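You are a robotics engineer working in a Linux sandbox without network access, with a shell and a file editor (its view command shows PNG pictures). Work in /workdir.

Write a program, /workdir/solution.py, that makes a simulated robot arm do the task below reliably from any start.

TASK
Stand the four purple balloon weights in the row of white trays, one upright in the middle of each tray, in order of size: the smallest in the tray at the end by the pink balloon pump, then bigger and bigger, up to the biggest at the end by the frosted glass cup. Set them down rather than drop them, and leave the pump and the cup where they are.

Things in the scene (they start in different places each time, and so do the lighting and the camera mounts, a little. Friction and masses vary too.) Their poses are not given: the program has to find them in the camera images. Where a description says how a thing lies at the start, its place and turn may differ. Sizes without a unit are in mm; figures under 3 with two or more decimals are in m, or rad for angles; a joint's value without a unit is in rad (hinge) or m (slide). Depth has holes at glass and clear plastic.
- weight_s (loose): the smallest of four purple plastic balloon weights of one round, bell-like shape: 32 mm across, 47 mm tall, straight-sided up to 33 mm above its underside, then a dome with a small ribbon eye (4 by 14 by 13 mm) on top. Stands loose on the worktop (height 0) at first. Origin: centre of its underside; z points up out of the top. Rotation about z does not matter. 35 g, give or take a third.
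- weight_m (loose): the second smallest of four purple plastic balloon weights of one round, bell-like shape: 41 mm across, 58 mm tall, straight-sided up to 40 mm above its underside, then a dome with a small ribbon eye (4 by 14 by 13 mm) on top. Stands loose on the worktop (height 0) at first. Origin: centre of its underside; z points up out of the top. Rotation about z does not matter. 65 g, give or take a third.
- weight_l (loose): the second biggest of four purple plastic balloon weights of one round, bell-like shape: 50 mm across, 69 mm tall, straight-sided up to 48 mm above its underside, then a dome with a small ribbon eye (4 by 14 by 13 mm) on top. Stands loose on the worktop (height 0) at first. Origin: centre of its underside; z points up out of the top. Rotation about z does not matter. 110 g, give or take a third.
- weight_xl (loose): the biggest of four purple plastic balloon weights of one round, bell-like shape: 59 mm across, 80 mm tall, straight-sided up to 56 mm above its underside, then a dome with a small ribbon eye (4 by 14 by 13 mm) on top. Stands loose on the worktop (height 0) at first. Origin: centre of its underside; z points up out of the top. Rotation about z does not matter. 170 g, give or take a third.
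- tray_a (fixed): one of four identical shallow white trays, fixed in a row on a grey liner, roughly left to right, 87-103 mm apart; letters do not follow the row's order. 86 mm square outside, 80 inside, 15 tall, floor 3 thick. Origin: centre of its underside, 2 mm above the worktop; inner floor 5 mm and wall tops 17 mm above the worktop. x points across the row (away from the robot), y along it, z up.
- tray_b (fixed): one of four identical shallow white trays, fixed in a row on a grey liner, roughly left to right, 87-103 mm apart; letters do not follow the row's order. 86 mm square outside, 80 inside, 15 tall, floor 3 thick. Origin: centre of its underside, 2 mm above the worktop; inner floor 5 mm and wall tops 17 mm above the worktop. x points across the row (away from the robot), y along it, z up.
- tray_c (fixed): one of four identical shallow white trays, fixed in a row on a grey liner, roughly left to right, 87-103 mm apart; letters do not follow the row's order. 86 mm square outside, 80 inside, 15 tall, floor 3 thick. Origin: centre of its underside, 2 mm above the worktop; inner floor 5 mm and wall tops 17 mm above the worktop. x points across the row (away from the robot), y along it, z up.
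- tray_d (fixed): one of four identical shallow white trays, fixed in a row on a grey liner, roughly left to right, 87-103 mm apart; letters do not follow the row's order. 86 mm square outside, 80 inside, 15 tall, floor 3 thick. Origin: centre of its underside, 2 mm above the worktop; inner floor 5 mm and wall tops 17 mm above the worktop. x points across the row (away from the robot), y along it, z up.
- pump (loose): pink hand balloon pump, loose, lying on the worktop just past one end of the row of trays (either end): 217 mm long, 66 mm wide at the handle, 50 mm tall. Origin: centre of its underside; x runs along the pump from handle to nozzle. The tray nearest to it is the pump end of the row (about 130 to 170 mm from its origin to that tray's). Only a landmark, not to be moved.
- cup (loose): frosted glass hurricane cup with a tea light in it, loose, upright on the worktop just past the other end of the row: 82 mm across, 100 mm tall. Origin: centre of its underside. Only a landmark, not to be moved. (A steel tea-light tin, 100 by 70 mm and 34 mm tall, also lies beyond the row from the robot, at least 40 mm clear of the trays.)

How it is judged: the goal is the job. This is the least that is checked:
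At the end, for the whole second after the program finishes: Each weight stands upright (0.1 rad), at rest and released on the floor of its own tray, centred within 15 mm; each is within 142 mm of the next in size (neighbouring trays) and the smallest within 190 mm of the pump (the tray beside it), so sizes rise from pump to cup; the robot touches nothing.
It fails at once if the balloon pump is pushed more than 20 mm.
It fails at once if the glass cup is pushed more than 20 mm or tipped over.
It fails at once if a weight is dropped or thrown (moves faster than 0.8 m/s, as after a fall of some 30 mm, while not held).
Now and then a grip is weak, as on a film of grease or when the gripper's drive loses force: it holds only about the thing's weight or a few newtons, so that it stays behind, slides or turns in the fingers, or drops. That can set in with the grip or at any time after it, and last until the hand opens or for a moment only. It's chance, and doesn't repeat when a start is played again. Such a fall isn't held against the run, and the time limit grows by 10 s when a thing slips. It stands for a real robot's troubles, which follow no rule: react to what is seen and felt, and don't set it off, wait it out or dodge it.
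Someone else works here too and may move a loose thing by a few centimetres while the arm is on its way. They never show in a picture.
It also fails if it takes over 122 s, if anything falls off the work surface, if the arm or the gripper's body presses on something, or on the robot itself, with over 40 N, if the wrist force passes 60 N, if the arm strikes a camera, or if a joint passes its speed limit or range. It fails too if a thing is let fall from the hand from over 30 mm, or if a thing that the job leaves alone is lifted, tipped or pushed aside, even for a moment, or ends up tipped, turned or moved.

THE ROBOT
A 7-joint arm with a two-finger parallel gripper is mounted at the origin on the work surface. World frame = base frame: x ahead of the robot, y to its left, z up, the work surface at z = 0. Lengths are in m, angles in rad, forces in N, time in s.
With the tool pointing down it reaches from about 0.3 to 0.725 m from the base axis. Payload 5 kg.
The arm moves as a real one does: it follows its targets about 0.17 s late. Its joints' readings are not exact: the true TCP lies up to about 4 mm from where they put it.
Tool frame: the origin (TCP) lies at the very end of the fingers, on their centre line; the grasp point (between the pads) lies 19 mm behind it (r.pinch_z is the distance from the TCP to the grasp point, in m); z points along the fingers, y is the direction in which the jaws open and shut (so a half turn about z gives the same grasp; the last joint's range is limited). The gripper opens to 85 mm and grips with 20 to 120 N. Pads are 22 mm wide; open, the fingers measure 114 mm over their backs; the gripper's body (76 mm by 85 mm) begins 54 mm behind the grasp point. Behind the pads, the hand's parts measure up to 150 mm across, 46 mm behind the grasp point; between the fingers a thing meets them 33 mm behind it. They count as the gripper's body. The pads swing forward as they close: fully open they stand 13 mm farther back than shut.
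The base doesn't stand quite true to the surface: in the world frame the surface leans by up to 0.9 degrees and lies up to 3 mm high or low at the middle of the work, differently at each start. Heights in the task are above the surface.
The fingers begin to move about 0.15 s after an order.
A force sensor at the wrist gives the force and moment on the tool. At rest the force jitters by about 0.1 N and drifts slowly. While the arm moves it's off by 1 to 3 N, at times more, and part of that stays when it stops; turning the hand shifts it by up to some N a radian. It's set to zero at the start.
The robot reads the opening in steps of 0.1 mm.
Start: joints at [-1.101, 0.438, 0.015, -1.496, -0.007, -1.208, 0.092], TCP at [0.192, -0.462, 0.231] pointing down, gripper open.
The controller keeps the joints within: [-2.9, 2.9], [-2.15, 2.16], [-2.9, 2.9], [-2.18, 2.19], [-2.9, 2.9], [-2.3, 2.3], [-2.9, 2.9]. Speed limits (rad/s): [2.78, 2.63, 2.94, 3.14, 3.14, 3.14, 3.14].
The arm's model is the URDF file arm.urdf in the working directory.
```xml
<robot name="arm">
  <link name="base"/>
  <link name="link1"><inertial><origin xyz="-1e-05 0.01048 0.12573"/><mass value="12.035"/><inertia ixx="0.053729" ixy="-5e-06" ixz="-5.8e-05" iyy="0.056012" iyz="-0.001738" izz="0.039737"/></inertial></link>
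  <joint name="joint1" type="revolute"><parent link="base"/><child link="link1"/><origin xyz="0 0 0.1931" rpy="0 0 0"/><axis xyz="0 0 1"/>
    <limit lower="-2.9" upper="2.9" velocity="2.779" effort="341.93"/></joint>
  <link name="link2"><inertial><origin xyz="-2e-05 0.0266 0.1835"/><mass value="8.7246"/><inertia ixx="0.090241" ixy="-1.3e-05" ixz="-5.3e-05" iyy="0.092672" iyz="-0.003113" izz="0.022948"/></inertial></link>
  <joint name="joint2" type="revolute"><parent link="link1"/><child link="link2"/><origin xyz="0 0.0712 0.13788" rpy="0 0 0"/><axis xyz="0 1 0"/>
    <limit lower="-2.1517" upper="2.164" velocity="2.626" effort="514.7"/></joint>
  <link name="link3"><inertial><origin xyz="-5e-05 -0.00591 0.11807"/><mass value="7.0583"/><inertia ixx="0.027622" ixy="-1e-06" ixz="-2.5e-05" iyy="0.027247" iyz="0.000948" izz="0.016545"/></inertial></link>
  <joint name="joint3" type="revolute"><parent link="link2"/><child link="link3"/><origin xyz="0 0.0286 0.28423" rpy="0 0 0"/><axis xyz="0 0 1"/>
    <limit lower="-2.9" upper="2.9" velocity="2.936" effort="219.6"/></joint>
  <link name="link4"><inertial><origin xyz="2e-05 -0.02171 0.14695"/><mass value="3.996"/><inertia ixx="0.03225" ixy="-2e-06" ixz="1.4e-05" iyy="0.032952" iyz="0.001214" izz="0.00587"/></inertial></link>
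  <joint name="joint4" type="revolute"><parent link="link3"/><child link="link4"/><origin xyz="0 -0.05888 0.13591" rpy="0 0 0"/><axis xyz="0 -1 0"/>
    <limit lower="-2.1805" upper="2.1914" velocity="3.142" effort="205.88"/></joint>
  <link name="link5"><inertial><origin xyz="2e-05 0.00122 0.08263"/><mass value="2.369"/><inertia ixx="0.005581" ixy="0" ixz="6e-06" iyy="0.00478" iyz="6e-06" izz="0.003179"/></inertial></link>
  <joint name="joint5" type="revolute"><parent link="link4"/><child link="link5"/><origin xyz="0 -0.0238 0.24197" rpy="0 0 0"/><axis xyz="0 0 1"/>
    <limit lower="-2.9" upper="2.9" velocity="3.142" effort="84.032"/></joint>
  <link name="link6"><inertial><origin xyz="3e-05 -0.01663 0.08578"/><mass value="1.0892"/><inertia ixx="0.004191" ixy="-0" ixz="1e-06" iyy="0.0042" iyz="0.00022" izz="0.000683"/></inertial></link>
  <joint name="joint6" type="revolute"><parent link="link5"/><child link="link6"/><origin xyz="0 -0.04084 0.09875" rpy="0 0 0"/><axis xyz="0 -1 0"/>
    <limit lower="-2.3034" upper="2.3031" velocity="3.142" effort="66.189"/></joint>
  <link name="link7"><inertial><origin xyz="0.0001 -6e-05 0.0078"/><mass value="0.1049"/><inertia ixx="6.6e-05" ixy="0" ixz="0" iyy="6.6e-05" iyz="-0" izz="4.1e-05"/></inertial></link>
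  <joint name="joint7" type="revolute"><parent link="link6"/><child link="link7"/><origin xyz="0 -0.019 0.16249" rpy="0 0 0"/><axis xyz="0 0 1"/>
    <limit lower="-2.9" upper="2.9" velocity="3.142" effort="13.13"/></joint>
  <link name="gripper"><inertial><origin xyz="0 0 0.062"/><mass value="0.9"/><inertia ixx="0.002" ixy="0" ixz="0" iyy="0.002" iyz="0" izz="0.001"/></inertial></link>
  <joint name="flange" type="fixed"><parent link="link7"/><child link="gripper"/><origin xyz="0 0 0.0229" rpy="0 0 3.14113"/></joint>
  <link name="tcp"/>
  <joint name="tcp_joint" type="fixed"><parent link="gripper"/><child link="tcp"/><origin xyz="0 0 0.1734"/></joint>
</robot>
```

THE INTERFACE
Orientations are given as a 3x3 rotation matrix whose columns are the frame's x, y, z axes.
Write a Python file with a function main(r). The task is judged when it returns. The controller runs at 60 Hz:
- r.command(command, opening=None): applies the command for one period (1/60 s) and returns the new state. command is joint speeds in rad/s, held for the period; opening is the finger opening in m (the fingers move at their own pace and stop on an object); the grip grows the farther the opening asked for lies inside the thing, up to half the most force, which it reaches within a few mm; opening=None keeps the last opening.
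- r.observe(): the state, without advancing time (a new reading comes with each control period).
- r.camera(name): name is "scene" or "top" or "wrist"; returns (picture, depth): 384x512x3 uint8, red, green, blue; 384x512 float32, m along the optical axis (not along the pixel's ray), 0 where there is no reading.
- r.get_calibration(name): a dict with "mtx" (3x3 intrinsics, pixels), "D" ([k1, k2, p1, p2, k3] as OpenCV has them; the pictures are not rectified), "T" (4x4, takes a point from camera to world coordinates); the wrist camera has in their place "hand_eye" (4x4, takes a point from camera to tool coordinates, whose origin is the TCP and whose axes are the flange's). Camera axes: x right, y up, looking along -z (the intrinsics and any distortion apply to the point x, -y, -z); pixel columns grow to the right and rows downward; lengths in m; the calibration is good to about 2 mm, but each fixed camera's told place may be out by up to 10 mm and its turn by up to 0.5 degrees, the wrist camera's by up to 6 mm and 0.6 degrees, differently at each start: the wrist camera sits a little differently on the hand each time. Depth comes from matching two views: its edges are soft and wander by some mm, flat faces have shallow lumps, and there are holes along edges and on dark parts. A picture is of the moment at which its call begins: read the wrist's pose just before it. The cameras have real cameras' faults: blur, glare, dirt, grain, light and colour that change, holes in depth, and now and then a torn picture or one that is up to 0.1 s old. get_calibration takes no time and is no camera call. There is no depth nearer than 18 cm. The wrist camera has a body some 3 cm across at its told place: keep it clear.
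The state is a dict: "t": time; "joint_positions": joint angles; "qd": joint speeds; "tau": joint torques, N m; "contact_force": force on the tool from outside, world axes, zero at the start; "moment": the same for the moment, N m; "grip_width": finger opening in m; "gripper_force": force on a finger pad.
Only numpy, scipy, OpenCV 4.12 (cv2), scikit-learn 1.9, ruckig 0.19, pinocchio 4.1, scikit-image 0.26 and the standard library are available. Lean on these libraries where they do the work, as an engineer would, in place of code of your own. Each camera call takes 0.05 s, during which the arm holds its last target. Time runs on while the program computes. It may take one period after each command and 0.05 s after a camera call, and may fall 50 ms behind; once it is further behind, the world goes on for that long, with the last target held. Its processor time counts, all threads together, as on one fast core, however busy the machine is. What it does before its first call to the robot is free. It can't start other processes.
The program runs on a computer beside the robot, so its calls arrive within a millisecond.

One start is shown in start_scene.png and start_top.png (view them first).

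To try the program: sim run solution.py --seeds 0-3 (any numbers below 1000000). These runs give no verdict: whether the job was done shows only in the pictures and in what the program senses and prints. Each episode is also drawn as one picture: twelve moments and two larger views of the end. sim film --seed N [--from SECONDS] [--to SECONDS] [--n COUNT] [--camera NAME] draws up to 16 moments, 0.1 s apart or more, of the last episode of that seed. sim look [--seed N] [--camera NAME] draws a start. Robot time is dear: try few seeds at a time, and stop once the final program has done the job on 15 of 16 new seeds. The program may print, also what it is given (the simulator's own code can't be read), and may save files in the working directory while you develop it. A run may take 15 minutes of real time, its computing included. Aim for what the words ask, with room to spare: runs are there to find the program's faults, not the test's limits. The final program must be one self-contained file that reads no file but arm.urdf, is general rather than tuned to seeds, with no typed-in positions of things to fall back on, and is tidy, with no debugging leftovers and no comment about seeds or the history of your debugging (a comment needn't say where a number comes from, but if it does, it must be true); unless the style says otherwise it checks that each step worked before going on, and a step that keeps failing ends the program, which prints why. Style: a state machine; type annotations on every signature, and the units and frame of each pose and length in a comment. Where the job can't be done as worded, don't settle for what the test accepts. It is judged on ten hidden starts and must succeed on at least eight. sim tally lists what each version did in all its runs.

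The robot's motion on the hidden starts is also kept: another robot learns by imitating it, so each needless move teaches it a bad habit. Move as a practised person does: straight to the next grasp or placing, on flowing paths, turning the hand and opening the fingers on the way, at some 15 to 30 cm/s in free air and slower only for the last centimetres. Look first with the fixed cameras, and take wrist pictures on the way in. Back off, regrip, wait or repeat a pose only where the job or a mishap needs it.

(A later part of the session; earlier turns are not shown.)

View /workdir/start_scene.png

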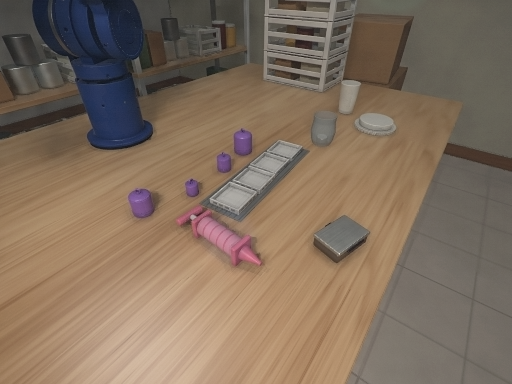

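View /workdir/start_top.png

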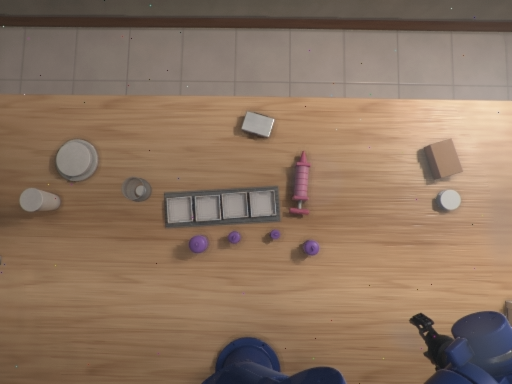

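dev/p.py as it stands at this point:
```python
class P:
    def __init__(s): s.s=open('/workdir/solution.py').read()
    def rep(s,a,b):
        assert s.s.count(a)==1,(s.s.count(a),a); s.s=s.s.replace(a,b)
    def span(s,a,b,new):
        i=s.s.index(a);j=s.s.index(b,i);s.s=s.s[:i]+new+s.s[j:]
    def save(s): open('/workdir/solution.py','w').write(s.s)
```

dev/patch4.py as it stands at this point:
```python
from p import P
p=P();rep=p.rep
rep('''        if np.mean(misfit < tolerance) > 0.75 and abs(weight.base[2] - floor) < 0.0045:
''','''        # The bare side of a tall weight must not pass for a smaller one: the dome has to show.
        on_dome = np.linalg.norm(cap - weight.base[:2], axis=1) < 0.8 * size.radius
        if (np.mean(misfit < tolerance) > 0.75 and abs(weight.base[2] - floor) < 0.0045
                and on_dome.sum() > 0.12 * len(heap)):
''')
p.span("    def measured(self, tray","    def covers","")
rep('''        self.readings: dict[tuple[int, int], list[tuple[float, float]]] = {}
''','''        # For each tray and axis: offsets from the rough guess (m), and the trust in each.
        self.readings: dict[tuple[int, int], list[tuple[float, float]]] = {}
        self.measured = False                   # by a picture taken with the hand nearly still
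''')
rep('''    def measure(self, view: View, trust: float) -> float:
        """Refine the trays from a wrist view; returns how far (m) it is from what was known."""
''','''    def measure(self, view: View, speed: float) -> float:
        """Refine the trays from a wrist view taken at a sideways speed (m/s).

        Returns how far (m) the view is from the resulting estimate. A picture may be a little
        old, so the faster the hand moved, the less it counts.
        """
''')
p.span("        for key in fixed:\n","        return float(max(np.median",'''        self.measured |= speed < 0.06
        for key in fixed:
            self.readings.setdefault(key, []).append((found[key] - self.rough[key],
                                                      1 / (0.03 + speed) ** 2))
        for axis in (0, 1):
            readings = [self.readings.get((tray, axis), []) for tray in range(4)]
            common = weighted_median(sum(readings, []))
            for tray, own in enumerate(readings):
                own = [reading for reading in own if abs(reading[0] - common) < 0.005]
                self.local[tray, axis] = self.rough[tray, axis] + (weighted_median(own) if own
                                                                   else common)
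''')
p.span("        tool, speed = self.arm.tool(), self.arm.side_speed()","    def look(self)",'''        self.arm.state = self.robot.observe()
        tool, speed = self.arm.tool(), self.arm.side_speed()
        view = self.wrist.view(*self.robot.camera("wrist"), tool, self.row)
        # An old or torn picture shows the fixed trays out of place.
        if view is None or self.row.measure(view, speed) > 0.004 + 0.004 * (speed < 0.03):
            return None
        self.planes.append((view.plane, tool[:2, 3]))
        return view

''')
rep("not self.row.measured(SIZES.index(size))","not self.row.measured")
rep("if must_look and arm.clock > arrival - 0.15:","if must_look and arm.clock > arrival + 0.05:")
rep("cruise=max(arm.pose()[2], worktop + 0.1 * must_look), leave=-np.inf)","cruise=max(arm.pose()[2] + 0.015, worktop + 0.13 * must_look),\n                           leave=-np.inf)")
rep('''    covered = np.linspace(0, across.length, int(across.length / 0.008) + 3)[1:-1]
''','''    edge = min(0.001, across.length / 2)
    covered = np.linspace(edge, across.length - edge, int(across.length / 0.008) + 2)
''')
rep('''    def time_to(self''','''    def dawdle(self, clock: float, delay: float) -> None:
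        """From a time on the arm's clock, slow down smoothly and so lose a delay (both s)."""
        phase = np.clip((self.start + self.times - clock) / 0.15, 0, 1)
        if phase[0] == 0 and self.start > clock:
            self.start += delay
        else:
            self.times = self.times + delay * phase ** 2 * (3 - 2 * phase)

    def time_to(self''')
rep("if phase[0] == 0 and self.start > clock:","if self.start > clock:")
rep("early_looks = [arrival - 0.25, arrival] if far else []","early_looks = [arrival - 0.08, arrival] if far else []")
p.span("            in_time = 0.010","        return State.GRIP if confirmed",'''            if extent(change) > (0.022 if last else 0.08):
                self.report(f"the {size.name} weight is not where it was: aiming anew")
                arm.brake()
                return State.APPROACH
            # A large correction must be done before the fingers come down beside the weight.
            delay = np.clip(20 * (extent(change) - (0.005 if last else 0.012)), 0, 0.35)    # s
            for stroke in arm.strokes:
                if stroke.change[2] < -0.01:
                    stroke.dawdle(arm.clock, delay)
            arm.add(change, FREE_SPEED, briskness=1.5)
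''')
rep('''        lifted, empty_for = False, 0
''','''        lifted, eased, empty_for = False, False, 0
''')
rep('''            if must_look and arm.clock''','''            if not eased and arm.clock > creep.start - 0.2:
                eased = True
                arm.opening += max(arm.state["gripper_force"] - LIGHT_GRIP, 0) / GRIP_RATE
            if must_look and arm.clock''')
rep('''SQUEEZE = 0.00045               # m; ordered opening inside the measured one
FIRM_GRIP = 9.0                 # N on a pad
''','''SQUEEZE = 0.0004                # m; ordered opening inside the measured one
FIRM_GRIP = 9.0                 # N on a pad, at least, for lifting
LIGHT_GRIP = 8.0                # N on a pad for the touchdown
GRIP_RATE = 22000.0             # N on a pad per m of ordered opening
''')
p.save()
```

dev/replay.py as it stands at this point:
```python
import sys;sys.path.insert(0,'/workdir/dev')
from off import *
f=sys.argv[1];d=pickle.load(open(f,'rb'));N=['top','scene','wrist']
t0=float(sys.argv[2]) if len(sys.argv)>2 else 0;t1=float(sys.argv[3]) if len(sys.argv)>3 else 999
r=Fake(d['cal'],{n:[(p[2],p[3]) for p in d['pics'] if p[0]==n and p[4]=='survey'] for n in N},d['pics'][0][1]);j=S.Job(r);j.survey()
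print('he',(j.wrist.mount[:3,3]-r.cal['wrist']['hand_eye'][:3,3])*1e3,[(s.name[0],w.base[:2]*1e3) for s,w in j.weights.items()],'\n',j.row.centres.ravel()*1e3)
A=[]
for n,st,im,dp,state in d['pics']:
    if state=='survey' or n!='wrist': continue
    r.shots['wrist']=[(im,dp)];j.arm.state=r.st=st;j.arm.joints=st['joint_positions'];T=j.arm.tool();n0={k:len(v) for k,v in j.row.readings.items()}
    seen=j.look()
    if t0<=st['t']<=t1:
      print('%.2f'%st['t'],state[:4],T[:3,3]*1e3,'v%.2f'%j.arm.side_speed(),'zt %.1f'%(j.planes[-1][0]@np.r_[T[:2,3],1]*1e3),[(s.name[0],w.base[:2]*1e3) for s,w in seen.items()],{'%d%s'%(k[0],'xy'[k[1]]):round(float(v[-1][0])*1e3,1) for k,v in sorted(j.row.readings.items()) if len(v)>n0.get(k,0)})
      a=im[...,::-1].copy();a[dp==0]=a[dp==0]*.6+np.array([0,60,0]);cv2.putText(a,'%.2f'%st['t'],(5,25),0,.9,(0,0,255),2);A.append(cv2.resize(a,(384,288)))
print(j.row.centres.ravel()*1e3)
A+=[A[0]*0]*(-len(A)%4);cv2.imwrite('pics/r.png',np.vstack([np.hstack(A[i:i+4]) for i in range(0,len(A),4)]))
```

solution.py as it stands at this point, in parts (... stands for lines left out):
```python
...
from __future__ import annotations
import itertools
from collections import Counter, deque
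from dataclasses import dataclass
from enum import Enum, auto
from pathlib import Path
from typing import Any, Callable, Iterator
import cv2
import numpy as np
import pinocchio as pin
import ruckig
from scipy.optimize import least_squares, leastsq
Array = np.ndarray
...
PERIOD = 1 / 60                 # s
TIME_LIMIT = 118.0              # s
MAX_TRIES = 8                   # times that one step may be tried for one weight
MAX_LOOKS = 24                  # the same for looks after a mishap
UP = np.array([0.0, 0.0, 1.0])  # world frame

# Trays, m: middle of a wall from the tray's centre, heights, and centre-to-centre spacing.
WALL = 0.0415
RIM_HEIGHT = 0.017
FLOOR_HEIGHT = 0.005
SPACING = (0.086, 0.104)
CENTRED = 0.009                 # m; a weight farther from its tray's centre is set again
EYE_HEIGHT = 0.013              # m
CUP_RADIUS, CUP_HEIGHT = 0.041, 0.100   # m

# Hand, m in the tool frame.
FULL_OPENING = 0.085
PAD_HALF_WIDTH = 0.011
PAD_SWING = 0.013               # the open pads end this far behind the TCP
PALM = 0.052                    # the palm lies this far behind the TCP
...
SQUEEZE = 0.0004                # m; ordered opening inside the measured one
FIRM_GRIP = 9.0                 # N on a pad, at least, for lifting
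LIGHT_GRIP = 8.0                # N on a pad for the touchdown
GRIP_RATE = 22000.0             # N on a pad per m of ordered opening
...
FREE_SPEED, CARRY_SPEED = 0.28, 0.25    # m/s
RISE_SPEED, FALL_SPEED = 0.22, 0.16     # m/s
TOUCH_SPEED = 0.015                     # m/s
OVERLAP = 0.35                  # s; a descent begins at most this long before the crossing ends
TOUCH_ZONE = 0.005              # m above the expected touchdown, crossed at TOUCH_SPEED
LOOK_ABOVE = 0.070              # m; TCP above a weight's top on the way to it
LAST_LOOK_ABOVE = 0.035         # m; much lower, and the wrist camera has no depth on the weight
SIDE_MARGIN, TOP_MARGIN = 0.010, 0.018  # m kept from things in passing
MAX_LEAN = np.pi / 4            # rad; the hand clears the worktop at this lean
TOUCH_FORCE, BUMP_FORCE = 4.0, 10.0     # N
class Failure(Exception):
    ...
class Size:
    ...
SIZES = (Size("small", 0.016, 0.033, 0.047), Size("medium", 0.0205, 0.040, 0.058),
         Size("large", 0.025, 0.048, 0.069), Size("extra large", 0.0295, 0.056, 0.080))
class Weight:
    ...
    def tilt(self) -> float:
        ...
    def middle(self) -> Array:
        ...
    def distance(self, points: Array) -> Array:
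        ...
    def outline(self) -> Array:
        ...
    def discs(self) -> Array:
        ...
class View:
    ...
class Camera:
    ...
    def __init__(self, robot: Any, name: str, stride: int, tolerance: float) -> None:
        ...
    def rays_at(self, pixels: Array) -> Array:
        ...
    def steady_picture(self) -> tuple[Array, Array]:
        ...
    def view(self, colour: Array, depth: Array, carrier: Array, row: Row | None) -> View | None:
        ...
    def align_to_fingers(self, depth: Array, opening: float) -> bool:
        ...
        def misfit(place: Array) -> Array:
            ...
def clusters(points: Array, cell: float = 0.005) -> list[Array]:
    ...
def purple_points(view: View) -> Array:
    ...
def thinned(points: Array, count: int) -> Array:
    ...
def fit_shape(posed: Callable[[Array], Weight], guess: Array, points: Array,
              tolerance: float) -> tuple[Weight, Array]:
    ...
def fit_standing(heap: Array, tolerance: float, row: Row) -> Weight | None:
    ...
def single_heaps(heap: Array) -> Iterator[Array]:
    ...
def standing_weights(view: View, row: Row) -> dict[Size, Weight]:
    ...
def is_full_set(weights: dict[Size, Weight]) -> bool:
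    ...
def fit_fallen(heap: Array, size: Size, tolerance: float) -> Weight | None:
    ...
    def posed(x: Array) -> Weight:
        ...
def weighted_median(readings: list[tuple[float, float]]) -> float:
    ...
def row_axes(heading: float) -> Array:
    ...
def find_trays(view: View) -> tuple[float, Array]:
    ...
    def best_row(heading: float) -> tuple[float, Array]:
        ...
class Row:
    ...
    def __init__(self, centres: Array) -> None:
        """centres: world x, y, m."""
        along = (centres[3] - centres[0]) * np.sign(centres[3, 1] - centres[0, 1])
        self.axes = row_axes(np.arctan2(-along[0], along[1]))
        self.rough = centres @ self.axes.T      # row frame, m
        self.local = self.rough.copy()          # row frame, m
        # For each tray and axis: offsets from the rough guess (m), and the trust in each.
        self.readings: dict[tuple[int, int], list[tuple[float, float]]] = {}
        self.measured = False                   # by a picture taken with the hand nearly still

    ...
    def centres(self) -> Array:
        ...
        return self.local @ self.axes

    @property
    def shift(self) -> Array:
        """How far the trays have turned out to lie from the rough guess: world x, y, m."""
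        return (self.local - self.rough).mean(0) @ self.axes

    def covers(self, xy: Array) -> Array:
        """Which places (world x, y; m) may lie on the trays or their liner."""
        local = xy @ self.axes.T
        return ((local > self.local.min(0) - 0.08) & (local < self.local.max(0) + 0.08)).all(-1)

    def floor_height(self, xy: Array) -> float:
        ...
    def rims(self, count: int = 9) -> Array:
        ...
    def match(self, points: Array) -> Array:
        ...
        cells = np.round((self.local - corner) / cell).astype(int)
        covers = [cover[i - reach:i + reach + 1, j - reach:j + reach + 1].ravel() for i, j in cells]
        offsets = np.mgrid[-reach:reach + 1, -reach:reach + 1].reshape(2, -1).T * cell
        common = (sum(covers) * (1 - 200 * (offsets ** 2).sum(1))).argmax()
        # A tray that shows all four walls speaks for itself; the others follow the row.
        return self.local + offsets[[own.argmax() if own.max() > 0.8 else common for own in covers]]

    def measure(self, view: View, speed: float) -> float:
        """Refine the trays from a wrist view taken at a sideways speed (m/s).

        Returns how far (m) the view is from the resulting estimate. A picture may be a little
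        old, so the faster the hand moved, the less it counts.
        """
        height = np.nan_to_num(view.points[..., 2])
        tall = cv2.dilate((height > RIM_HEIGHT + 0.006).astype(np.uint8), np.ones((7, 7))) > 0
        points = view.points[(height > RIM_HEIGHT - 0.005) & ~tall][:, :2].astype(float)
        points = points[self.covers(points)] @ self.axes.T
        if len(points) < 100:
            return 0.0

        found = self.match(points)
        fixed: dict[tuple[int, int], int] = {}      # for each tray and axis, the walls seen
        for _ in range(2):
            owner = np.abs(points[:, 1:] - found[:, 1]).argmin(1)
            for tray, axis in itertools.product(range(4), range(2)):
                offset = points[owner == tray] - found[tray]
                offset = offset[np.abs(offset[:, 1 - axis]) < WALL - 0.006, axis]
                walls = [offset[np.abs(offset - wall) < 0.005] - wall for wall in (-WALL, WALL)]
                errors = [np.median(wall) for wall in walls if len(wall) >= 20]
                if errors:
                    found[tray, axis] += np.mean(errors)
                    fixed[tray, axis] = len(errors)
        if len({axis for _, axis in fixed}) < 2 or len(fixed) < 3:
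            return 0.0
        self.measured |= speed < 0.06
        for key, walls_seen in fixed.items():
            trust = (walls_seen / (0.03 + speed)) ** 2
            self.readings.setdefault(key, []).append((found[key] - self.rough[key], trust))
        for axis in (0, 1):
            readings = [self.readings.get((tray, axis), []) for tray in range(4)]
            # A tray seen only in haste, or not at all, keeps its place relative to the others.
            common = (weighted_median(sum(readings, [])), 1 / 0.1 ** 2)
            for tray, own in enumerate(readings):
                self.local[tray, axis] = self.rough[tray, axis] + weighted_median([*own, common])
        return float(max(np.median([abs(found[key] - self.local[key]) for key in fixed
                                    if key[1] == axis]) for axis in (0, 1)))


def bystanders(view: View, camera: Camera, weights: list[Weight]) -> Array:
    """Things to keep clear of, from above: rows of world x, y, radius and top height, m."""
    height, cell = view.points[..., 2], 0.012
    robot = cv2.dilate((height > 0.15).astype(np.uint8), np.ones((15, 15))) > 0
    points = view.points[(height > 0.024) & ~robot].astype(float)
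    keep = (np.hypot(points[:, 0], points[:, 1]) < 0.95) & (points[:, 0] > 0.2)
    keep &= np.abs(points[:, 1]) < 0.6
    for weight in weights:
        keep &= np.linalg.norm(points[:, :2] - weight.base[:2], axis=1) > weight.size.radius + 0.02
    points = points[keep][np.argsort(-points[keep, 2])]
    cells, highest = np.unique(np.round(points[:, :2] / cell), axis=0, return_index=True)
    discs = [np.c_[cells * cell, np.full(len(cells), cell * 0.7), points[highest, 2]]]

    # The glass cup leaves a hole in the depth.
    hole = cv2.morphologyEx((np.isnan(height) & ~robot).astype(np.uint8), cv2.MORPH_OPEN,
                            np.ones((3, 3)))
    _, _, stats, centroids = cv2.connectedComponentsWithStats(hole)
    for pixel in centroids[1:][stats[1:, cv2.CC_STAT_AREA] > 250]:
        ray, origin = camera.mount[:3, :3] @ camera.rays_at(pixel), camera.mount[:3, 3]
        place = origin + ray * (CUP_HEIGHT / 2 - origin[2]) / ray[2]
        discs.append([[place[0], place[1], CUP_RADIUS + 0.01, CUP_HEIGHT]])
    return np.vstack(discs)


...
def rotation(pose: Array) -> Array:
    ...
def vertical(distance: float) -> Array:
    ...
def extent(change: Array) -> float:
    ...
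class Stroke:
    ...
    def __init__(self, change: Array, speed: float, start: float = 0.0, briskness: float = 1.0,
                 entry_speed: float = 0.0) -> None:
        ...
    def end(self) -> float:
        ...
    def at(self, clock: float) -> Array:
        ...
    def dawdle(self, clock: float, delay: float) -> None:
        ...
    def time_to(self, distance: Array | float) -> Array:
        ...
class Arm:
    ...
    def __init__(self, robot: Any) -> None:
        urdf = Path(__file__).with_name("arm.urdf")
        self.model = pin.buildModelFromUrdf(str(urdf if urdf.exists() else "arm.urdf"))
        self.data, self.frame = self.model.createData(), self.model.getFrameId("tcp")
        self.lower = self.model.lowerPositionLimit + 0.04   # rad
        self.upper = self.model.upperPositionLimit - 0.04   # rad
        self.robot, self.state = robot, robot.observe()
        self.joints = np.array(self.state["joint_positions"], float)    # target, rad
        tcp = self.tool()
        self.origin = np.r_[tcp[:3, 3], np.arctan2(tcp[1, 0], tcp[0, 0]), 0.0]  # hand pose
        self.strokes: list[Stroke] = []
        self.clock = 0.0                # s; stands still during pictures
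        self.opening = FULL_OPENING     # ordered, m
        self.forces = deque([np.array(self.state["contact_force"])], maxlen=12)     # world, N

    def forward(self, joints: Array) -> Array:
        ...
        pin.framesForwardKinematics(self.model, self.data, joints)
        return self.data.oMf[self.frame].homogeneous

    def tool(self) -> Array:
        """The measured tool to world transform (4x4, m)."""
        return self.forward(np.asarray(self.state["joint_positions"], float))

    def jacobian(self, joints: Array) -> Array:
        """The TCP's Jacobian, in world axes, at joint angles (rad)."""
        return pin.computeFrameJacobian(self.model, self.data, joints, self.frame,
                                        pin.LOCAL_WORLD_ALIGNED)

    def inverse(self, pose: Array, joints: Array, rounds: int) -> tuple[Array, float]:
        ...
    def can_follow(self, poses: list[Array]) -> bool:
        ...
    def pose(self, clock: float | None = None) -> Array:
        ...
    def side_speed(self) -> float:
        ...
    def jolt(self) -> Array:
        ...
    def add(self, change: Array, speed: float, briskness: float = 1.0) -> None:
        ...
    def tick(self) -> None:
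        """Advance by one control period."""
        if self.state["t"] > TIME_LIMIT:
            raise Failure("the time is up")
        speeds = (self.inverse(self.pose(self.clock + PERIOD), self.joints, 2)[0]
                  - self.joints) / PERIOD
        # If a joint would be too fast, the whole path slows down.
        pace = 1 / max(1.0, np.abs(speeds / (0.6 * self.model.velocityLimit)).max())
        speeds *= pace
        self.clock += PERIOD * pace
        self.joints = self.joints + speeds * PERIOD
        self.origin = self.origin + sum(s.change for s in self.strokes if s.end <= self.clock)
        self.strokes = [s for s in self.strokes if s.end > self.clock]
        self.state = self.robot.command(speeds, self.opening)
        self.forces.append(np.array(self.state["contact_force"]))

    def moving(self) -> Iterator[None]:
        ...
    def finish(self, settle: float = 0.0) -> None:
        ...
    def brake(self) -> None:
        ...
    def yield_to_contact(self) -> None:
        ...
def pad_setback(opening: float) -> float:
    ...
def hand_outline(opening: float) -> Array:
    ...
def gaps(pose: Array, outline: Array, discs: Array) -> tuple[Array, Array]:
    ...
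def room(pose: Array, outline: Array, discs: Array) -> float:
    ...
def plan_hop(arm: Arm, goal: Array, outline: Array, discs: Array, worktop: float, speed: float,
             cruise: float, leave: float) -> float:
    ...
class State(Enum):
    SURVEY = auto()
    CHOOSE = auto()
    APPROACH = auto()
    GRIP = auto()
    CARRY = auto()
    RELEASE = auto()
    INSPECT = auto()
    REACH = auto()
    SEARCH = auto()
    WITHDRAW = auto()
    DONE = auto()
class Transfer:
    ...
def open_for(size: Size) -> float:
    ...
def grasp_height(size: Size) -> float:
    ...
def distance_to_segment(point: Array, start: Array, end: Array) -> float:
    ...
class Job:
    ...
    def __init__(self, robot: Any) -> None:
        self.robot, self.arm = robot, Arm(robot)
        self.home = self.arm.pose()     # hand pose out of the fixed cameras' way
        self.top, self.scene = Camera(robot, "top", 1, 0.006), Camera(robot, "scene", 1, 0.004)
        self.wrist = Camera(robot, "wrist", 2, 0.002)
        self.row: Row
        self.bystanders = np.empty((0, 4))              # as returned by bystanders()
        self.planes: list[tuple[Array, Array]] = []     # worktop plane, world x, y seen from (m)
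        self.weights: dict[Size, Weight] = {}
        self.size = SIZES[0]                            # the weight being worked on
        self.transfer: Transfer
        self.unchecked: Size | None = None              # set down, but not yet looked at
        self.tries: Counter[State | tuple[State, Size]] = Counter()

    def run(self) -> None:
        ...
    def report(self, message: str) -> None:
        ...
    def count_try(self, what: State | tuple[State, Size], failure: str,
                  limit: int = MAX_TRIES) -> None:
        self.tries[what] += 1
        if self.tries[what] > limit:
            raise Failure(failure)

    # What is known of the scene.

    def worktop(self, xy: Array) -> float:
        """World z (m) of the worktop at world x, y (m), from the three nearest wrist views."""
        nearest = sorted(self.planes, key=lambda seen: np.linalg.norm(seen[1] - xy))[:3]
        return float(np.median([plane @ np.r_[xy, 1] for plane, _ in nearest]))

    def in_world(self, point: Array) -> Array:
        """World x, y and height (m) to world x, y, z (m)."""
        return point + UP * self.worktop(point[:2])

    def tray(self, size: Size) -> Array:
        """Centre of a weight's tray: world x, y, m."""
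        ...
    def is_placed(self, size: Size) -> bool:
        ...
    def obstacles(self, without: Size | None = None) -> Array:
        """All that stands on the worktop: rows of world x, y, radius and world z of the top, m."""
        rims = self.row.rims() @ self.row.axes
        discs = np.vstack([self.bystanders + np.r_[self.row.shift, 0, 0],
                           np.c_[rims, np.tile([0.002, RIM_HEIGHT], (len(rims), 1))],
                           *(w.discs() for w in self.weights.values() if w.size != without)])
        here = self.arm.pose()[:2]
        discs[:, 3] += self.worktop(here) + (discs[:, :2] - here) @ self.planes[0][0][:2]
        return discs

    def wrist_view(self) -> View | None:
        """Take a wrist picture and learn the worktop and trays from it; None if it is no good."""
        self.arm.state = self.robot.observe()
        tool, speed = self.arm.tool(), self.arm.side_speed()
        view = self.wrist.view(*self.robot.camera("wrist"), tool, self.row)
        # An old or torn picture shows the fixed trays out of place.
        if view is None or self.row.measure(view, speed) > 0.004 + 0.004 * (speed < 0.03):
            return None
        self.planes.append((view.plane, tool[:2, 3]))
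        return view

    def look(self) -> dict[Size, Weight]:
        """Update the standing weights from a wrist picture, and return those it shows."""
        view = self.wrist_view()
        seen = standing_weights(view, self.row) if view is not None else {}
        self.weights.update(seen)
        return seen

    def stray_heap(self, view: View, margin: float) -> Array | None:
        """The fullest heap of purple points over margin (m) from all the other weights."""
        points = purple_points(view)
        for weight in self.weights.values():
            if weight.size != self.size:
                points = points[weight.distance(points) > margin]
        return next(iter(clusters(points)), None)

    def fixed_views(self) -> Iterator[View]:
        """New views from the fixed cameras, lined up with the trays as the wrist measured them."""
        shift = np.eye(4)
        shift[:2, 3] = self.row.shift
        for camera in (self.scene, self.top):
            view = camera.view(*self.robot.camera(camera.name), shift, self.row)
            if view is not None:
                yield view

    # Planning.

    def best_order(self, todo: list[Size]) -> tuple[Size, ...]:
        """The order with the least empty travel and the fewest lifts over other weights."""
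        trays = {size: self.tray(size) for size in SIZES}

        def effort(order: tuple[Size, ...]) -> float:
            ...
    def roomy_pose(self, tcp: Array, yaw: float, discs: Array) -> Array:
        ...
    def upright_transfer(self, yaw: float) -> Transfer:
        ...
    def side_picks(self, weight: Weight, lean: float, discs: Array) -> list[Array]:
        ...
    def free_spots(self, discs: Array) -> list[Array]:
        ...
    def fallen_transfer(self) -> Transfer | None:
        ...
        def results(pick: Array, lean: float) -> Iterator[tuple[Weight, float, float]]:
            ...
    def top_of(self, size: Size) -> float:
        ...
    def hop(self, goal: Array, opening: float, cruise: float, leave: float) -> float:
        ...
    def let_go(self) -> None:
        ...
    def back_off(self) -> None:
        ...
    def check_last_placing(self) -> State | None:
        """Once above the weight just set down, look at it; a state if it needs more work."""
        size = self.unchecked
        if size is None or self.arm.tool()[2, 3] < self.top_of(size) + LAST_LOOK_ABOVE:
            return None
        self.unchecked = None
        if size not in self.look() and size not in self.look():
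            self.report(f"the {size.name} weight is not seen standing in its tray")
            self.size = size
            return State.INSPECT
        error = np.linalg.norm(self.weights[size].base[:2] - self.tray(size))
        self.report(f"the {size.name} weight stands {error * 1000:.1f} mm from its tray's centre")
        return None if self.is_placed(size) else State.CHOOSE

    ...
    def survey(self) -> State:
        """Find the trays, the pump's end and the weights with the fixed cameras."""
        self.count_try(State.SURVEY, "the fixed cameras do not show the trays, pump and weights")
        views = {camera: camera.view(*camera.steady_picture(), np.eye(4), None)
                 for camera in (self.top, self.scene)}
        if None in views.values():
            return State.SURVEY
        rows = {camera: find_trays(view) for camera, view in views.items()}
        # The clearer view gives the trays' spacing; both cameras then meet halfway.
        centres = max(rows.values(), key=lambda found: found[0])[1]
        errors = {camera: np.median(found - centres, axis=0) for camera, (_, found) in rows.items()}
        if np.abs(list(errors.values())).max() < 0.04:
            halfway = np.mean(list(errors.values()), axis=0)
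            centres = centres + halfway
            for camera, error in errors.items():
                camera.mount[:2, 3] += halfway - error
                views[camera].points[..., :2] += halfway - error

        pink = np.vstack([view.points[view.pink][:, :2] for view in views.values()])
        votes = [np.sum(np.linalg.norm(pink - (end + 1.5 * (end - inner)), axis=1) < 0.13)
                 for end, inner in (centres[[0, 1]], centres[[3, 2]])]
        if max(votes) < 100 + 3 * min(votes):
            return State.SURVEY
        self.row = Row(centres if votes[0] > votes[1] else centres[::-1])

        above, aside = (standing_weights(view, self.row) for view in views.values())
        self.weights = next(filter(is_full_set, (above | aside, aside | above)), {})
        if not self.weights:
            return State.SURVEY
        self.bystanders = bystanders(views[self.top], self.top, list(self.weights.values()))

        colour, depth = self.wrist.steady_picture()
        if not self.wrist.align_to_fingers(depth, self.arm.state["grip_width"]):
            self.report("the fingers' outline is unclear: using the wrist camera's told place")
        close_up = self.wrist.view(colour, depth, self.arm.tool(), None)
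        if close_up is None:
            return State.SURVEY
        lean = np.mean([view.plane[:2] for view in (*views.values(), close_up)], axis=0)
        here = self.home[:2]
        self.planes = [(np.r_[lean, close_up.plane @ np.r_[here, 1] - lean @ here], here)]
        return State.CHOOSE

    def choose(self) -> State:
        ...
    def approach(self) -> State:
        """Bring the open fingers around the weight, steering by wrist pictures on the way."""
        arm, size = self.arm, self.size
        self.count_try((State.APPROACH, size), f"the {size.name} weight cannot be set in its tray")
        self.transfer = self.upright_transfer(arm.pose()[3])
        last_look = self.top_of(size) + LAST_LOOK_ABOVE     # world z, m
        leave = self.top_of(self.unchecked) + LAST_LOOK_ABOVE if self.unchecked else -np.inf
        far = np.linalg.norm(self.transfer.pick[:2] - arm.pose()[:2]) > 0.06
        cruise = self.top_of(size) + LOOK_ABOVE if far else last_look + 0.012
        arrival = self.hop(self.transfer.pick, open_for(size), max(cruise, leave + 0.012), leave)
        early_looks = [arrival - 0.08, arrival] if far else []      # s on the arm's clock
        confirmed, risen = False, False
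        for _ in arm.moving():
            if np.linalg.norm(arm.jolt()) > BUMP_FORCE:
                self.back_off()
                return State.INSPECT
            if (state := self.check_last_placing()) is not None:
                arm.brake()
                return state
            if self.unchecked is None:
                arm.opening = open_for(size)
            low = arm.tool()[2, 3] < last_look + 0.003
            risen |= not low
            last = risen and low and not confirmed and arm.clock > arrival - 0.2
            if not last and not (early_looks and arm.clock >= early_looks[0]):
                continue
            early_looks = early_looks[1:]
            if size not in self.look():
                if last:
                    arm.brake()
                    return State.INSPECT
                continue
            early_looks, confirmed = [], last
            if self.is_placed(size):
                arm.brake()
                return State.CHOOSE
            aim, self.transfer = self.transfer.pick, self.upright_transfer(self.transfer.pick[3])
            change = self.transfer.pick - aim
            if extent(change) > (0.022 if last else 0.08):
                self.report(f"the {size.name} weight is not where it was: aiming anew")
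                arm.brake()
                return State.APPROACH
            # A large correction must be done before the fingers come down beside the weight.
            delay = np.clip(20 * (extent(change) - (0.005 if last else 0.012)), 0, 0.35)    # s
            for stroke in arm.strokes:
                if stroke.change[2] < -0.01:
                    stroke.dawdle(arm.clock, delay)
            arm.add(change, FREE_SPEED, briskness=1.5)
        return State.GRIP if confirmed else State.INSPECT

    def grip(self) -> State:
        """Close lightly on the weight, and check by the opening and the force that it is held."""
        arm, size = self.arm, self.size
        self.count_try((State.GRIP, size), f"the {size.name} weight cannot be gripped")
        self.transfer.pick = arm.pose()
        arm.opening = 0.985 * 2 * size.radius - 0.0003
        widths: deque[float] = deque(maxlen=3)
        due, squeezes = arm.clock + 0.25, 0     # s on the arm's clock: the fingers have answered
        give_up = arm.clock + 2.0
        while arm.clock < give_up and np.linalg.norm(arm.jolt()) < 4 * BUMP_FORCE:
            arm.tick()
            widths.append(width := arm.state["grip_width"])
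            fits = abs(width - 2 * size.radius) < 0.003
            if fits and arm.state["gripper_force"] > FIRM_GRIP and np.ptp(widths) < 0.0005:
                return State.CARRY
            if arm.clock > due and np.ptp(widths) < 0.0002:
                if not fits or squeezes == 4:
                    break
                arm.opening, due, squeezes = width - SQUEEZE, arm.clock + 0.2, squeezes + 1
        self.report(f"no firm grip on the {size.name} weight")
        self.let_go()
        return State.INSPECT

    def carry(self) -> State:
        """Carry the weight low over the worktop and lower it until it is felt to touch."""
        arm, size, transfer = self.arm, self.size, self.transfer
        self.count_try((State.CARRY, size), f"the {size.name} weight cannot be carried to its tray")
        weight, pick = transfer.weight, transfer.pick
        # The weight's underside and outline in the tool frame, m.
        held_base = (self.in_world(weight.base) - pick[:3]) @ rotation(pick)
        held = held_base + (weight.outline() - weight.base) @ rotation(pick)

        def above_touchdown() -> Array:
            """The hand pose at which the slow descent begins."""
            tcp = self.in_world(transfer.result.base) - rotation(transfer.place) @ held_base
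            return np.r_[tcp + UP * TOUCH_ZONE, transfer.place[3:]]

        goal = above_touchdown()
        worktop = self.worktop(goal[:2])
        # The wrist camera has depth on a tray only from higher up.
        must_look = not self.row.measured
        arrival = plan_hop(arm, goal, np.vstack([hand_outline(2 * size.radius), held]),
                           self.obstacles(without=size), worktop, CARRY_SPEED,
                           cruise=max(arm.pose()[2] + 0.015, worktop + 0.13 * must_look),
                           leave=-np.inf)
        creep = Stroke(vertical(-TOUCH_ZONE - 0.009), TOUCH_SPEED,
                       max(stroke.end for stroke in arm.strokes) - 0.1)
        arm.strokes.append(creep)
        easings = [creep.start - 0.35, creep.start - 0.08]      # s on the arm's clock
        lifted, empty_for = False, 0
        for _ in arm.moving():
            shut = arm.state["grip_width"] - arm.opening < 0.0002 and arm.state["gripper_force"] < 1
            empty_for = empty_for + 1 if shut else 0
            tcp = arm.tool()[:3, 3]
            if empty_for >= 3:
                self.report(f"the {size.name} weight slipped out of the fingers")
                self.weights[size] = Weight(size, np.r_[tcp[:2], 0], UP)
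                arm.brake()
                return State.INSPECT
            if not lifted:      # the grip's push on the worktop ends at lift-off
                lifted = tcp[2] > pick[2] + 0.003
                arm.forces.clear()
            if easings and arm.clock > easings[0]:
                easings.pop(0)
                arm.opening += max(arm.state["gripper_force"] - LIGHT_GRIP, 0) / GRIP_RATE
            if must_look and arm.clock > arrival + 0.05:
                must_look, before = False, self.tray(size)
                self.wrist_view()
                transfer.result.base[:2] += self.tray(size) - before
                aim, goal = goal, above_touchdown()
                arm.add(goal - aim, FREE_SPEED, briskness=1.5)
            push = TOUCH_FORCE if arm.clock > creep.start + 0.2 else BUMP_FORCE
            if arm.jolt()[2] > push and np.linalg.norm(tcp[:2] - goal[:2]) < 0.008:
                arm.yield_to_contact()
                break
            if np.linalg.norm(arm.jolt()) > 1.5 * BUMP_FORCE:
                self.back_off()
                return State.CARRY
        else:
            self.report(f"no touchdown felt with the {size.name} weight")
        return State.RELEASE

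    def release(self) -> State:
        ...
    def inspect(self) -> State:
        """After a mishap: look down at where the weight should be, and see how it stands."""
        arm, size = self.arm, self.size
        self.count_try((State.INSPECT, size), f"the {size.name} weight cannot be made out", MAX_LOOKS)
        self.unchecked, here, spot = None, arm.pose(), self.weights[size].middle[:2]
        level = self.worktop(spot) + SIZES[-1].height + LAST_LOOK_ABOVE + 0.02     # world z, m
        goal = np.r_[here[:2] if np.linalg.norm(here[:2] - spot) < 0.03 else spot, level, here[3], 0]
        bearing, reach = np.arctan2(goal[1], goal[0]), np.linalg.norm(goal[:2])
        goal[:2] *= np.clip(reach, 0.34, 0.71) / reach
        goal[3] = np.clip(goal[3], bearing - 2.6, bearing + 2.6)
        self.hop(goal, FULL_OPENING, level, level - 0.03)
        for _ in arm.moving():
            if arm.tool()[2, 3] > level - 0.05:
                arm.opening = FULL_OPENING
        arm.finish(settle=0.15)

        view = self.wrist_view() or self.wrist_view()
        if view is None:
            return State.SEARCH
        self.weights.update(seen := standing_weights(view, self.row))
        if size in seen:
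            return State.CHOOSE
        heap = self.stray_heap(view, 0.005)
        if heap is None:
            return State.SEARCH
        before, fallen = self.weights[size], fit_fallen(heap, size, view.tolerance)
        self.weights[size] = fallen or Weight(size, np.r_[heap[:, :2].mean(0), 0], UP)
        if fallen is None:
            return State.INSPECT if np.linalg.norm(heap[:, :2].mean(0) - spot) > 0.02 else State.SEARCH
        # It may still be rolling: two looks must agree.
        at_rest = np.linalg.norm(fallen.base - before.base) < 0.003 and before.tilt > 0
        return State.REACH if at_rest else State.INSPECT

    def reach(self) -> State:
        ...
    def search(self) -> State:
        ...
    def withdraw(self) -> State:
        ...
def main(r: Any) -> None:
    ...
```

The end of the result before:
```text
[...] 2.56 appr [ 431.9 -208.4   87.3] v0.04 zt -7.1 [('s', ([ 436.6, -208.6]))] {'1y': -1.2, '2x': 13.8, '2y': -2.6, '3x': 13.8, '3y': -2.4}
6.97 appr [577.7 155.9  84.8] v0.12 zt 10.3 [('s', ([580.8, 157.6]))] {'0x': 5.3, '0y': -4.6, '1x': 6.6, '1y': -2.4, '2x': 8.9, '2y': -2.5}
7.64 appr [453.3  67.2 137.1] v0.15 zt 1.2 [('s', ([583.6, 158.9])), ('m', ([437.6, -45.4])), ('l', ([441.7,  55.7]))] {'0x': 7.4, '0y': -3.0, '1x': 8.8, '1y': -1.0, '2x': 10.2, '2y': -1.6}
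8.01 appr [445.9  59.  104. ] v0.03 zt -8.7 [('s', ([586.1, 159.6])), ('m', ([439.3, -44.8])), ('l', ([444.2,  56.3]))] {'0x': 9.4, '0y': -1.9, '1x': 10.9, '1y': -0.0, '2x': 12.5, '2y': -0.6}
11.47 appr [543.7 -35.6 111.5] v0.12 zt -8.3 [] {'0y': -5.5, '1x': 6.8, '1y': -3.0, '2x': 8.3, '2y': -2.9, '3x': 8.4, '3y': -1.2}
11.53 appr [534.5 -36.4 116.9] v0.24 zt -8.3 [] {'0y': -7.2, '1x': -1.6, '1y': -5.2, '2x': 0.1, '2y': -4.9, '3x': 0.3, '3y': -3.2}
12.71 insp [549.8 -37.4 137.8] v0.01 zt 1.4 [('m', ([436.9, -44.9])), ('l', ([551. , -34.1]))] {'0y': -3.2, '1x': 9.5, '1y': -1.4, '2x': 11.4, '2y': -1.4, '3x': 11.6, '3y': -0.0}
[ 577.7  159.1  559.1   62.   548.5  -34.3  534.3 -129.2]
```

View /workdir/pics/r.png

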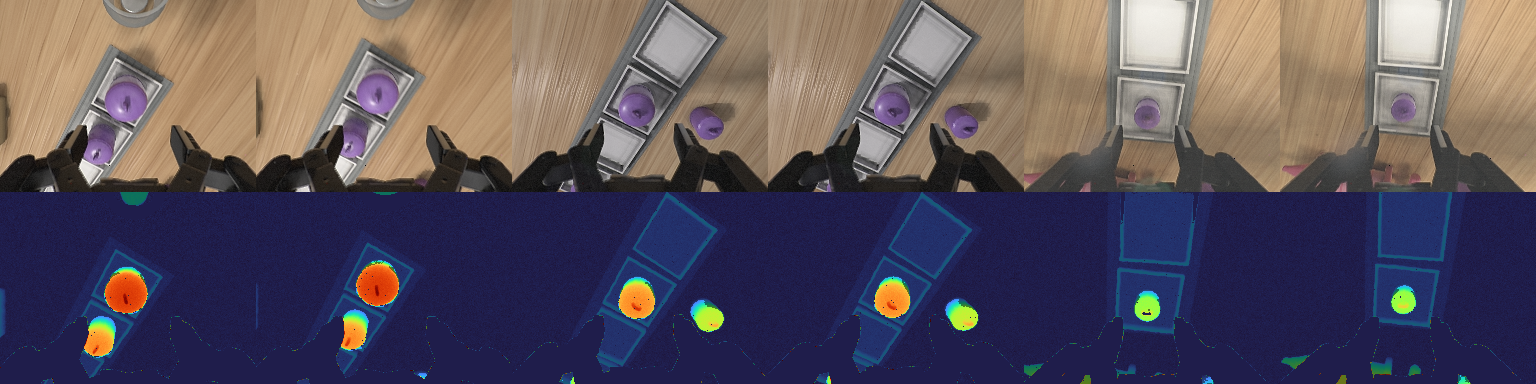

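```bash
cd /workdir; cat > dev/patch9.py <<'E'
from p import P
p=P();rep=p.rep
rep('''        self.measured = False                   # by a picture taken with the hand nearly still
''','')
rep('''    def covers(self''','''    def measured(self, tray: int) -> bool:
        """Whether this tray or a neighbour was seen with the hand nearly still."""
        return all(any(trust > SURE for k in (tray - 1, tray, tray + 1)
                       for _, trust in self.readings.get((k, axis), [])) for axis in (0, 1))

    def covers(self''')
rep("        self.measured |= speed < 0.06\n","")
rep("common = (weighted_median(sum(readings, [])), 1 / 0.1 ** 2)","common = (weighted_median(sum(readings, [])), SURE)")
rep("EYE_HEIGHT = 0.013 ","SURE = 100.0                    # trust in a wall seen at a sideways speed of 0.07 m/s\nEYE_HEIGHT = 0.013 ")
rep("speed: float) -> float:\n        \"\"\"Refine","speed: float) -> Array:\n        \"\"\"Refine")
rep('''        Returns how far (m) the view is from the resulting estimate. A picture may be a little
        old, so the faster the hand moved, the less it counts.''','''        Returns the view's offset (world x, y; m) from the resulting estimate. A picture's age is
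        never quite sure, so the faster the hand moved, the less it counts.''')
rep("        if len(points) < 100:\n            return 0.0","        if len(points) < 100:\n            return np.zeros(2)")
rep("len(fixed) < 3:\n            return 0.0","len(fixed) < 3:\n            return np.zeros(2)")
p.span("        return float(max(np.median([abs","\n\ndef bystanders",'''        return np.array([np.median([found[key] - self.local[key] for key in fixed if key[1] == axis])
                         for axis in (0, 1)]) @ self.axes
''')
rep('''def bystanders(''','''class Worktop:
    """The worktop's world z: a lean, and levels measured here and there."""

    def __init__(self, lean: Array) -> None:
        """lean: rise per m along world x and y."""
        self.lean = lean
        self.samples = np.empty((0, 4))     # world x, y, z and the doubt in z, m

    def add(self, xy: Array, plane: Array, doubt: float) -> None:
        """Note the level of a view's plane at world x, y, good to about doubt (both m)."""
        self.samples = np.vstack([self.samples, np.r_[xy, plane @ np.r_[xy, 1], doubt]])

    def z(self, xy: Array) -> float:
        """World z (m) at world x, y (m)."""
        away = xy - self.samples[:, :2]
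        variance = self.samples[:, 3] ** 2 + 0.012 ** 2 * (away ** 2).sum(1)
        return float(np.average(self.samples[:, 2] + away @ self.lean, weights=1 / variance))


def bystanders(''')
p.span("    def worktop(self, xy","    def in_world","")
p.s=p.s.replace("self.worktop(","self.worktop.z(")
rep("        self.planes: list[tuple[Array, Array]] = []     # worktop plane, world x, y seen from (m)\n","        self.worktop: Worktop\n")
rep("self.planes[0][0][:2]","self.worktop.lean")
p.span("        lean = np.mean([view.plane","        return State.CHOOSE",'''        self.worktop = Worktop(np.mean([v.plane[:2] for v in (*views.values(), close_up)], axis=0))
        self.worktop.add(self.home[:2], close_up.plane, 0.001)
''')
p.span("    def wrist_view(self)","    def stray_heap",'''    def wrist_view(self) -> View | None:
        """Take a wrist picture, and learn the worktop's level from it.

        The picture may be up to 0.1 s old. While the hand rises or falls, the level at which the
        worktop appears tells which of its recent poses the picture belongs to.
        """
        tools = self.arm.recent_tools()
        picture, here = self.robot.camera("wrist"), tools[0, :2, 3]
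        view = self.wrist.view(*picture, tools[0], self.row)
        if view is None:
            return None
        climbs = tools[:, 2, 3] - tools[0, 2, 3]
        misfit = np.abs(view.plane @ np.r_[here, 1] + climbs - self.worktop.z(here))
        if misfit.min() < misfit[0] - 0.002:
            view = self.wrist.view(*picture, tools[misfit.argmin()], self.row) or view
        self.worktop.add(here, view.plane, 0.0007 + 0.2 * np.ptp(climbs))
        return view

    def read_view(self, view: View | None) -> dict[Size, Weight]:
        """Update the trays and standing weights from a new wrist view; returns those weights."""
        if view is None:
            return {}
        speed = self.arm.side_speed()
        offset = self.row.measure(view, speed)
        seen = standing_weights(view, self.row)
        for weight in seen.values():
            if weight.base[2] > 0 or speed > 0.06:      # then the trays are the better reference
                weight.base[:2] -= offset
        self.weights.update(seen)
        return seen

    def look(self) -> dict[Size, Weight]:
        """The standing weights in a new wrist picture."""
        return self.read_view(self.wrist_view())

''')
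rep('''    def jacobian(self''','''    def recent_tools(self) -> Array:
        """Measured tool to world transforms (n x 4 x 4, m) from now back to 0.1 s ago."""
        self.note(self.robot.observe())
        times, joints = zip(*self.history)
        past = self.state["t"] - np.linspace(0, 0.1, 13)
        angles = np.array([np.interp(past, times, angle) for angle in np.transpose(joints)])
        return np.array([self.forward(row) for row in angles.T])

    def note(self, state: dict[str, Any]) -> None:
        """Take in a new reading."""
        self.state = state
        self.history.append((state["t"], np.array(state["joint_positions"])))

    def jacobian(self''')
rep("        self.state = self.robot.command(speeds, self.opening)\n","        self.note(self.robot.command(speeds, self.opening))\n")
rep("        self.forces = deque(","        self.history: deque[tuple[float, Array]] = deque(maxlen=12)     # s, and joints in rad\n        self.forces = deque(")
rep("not self.row.measured\n","not self.row.measured(SIZES.index(size))\n")
rep("0.13 * must_look","0.11 * must_look")
rep("                self.wrist_view()\n                transfer.result","                self.look()\n                transfer.result")
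rep('''        view = self.wrist_view() or self.wrist_view()
        if view is None:
            return State.SEARCH
        self.weights.update(seen := standing_weights(view, self.row))
        if size in seen:
''','''        view = self.wrist_view()
        if view is None:
            return State.SEARCH
        if size in self.read_view(view):
''')
rep('''            if size not in self.look():
                if last:''','''            if size not in self.look() and not (last and size in self.look()):
                if last:''')
rep('''                return State.CARRY
            if arm.clock > due''','''                self.wrist_view()       # with the hand at rest, for the worktop's level
                return State.CARRY
            if arm.clock > due''')
p.save()
E
python3 dev/patch9.py; sed -i "s/j.planes\[-1\]\[0\]@np.r_\[T\[:2,3\],1\]/j.worktop.samples[-1,2]/; s/    seen=j.look()/    j.arm.history.clear();j.arm.history.extend([(l[0]['t'],l[0]['joint_positions']) for l in d['log'] if l[0]['t']<st['t']][-10:]);pr=j.worktop.z(T[:2,3]);seen=j.look()/; s/'zt %.1f'%(/'zt %.1f %.1f'%(pr*1e3,/" dev/replay.py
for f in 722278559 797241592; do python3 dev/replay.py data/run_$f.pkl | sed 's/array//g' | cut -c1-270; done
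```

```text
he [ 3.6 -1.5 -2.6] [('s', ([ 426.9, -207.7])), ('m', ([429.5, -45.8])), ('l', ([435.3,  53.7])), ('e', ([373.6, 279. ]))] 
 [ 568.9  163.5  550.1   65.2  537.9  -30.1  523.4 -127. ]
2.24 appr [ 414.  -218.5  122.1] v0.18 zt 2.5 2.7 [('s', ([ 433.9, -209.2]))] {'1y': -2.6, '2x': 11.3, '2y': -3.7, '3x': 11.3, '3y': -2.9}
2.56 appr [ 431.9 -208.4   87.3] v0.04 zt 2.5 2.6 [('s', ([ 434.2, -209. ]))] {'1y': -1.6, '2x': 10.9, '2y': -2.9, '3x': 11.2, '3y': -2.8}
6.97 appr [577.7 155.9  84.8] v0.12 zt -0.6 -1.4 [('s', ([583.5, 158.1]))] {'0x': 7.8, '0y': -2.2, '1x': 9.0, '1y': -0.0, '2x': 11.1, '2y': -0.1}
7.64 appr [453.3  67.2 137.1] v0.15 zt 0.6 1.2 [('s', ([583.9, 158.3])), ('m', ([437.8, -46. ])), ('l', ([441.9,  55. ]))] {'0x': 7.4, '0y': -3.0, '1x': 8.8, '1y': -1.0, '2x': 10.2, '2y': -1.6}
8.01 appr [445.9  59.  104. ] v0.03 zt 1.2 1.2 [('s', ([583.7, 158.9])), ('m', ([436.9, -45.5])), ('l', ([441.7,  55.6]))] {'0x': 7.2, '0y': -3.0, '1x': 8.6, '1y': -1.1, '2x': 10.2, '2y': -1.7}
11.47 appr [543.7 -35.6 111.5] v0.12 zt 1.1 1.4 [('m', ([435.9, -45.1])), ('l', ([549.9, -34. ]))] {'0y': -4.8, '1x': 10.1, '1y': -2.2, '2x': 11.6, '2y': -2.2, '3x': 11.7, '3y': -0.4}
11.53 appr [534.5 -36.4 116.9] v0.24 zt 1.1 1.4 [('m', ([435.9, -45. ])), ('l', ([549.9, -34.2]))] {'0y': -4.3, '1x': 9.9, '1y': -2.3, '2x': 11.6, '2y': -2.0, '3x': 11.8, '3y': -0.3}
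12.71 insp [549.8 -37.4 137.8] v0.01 zt 1.1 1.4 [('m', ([436.9, -44.9])), ('l', ([551. , -34.1]))] {'0y': -3.2, '1x': 9.5, '1y': -1.4, '2x': 11.4, '2y': -1.4, '3x': 11.6, '3y': -0.0}
13.53 appr [452.9 -40.6 126.6] v0.14 zt 1.8 1.6 [('m', ([437.9, -45. ])), ('l', ([551.3, -34.4]))] {'0x': 7.2, '0y': -3.3, '1x': 8.7, '1y': -1.8, '2x': 11.3, '2y': -2.8, '3x': 11.3, '3y': -0.4}
13.84 appr [441.2 -42.1  96.3] v0.00 zt 1.8 1.7 [('m', ([437.4, -45.3])), ('l', ([550.8, -34.8]))] {'0y': -3.1, '1x': 9.4, '1y': -1.8, '2x': 11.2, '2y': -3.1, '3x': 11.0, '3y': -0.5}
17.39 appr [554.4  71.8 102.2] v0.13 zt 0.5 0.9 [('m', ([560.1,  60.8]))] {'0x': 7.8, '0y': -3.3, '1x': 9.1, '1y': -1.0, '2x': 11.1, '2y': -1.3, '3x': 12.2, '3y': 1.1}
18.43 appr [388.1 267.8 150.1] v0.17 zt 0.2 0.8 [('e', ([378.4, 279.5]))] {}
18.74 appr [378.2 281.1 116.9] v0.02 zt 0.6 0.8 [('e', ([377.8, 279.7]))] {}
23.94 with [ 536.1 -130.   145.5] v0.01 zt 1.8 2.3 [('l', ([550.2, -34.9])), ('e', ([ 535.3, -130.1]))] {'2x': 11.4, '2y': -2.4, '3x': 11.1, '3y': -1.3}
[ 575.5  159.3  559.1   62.   548.5  -34.7  534.3 -129.2]
he [5.4 0.6 1.9] [('s', ([ 532.8, -176.8])), ('m', ([456.8, -63.1])), ('l', ([382.4, 272.4])), ('e', ([410.6, 142.5]))] 
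 [ 543.9  165.9  574.2   72.7  603.9  -12.3  628.5 -101. ]
3.33 appr [405.7 127.3 150.4] v0.14 zt 1.3 1.3 [('l', ([391.2, 263.6])), ('e', ([417.5, 133.7]))] {'0x': 5.3, '0y': -15.6, '1x': 1.3, '1y': -15.3}
3.62 appr [415.4 143.7 117.9] v0.06 zt 1.2 1.2 [('l', ([391.3, 270. ])), ('e', ([418.4, 140.2]))] {'0x': 7.6, '0y': -9.7, '1x': 3.6, '1y': -8.8}
7.86 appr [ 630.9 -116.8  120. ] v0.15 zt 1.3 0.5 [('s', ([ 539.1, -176.5])), ('e', ([ 636.4, -107.1]))] {'1x': 9.6, '1y': -10.4, '2x': 9.3, '2y': -12.0, '3x': 8.4, '3y': -11.9}
8.31 appr [ 549.9 -168.   130.2] v0.16 zt 1.4 -0.3 [('s', ([ 538.3, -177.3])), ('m', ([464.2, -62.5])), ('e', ([ 635.8, -107.6]))] {'2x': 2.1, '3x': 1.3, '3y': -15.7}
8.44 appr [ 539.1 -176.2  121. ] v0.04 zt 0.0 0.0 [('s', ([ 539.7, -180.5])), ('m', ([466.2, -65.9])), ('e', ([ 637.5, -111.3]))] {'2x': 7.7, '2y': -13.7, '3x': 6.8, '3y': -13.6}
8.78 appr [ 538.4 -178.6   80.4] v0.03 zt 0.0 -0.6 [('s', ([ 540.5, -181. ])), ('e', ([ 638.1, -111.1]))] {'2y': -14.1, '3x': 7.5, '3y': -14.0}
13.21 appr [550.1 166.8  88.5] v0.12 zt 0.2 0.9 [('s', ([554.6, 159. ]))] {'0x': 9.6, '0y': -7.9, '1x': 5.7, '1y': -7.4}
13.26 appr [544.6 171.8  99.8] v0.18 zt 0.3 1.0 [('s', ([554.3, 158.9]))] {'0x': 9.5, '0y': -7.6, '1x': 5.9, '1y': -7.0}
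14.53 insp [553.8 159.2 134.2] v0.01 zt 0.3 -0.9 [('s', ([556.3, 160.8]))] {'0x': 10.1, '0y': -8.0, '1x': 6.6, '1y': -7.0, '2y': -8.8}
15.62 appr [407.6 259.6 136.3] v0.17 zt 0.2 -1.4 [('l', ([391.1, 271.5]))] {}
15.96 appr [394.4 271.8 103.8] v0.01 zt -0.7 -1.5 [('l', ([390.4, 271.6]))] {}
20.26 appr [606.3 -23.  108. ] v0.13 zt -0.2 -0.0 [('m', ([463.7, -62.5])), ('l', ([612.9, -18.2]))] {'0y': -9.5, '1x': 8.5, '1y': -9.4, '2x': 8.3, '2y': -11.2, '3x': 7.4, '3y': -10.6}
20.82 appr [484.9 -62.1 125.2] v0.15 zt 0.2 0.0 [('m', ([464.8, -64.3])), ('l', ([614.5, -19.8])), ('e', ([ 636.8, -109.6]))] {'1x': 8.4, '1y': -10.9, '2x': 7.4, '2y': -12.7, '3x': 6.7, '3y': -12.2}
21.18 appr [471.6 -67.1  92.5] v0.01 zt 0.1 -0.0 [('m', ([465.5, -66.4])), ('l', ([614.6, -21.9]))] {'1x': 7.8, '1y': -11.7, '2x': 7.3, '2y': -13.4, '3x': 6.5, '3y': -13.5}
25.06 with [584.6  67.8 121.9] v0.02 zt -0.4 -0.5 [('s', ([558.5, 159.1])), ('m', ([584.7,  66.4])), ('l', ([613.3, -21.2]))] {'0x': 11.3, '0y': -8.9, '1x': 7.6, '1y': -8.3, '2x': 7.4, '2y': -9.7, '3y': -9.5}
[ 555.9  161.3  584.    67.1  615.   -22.9  639.1 -111.8]
```

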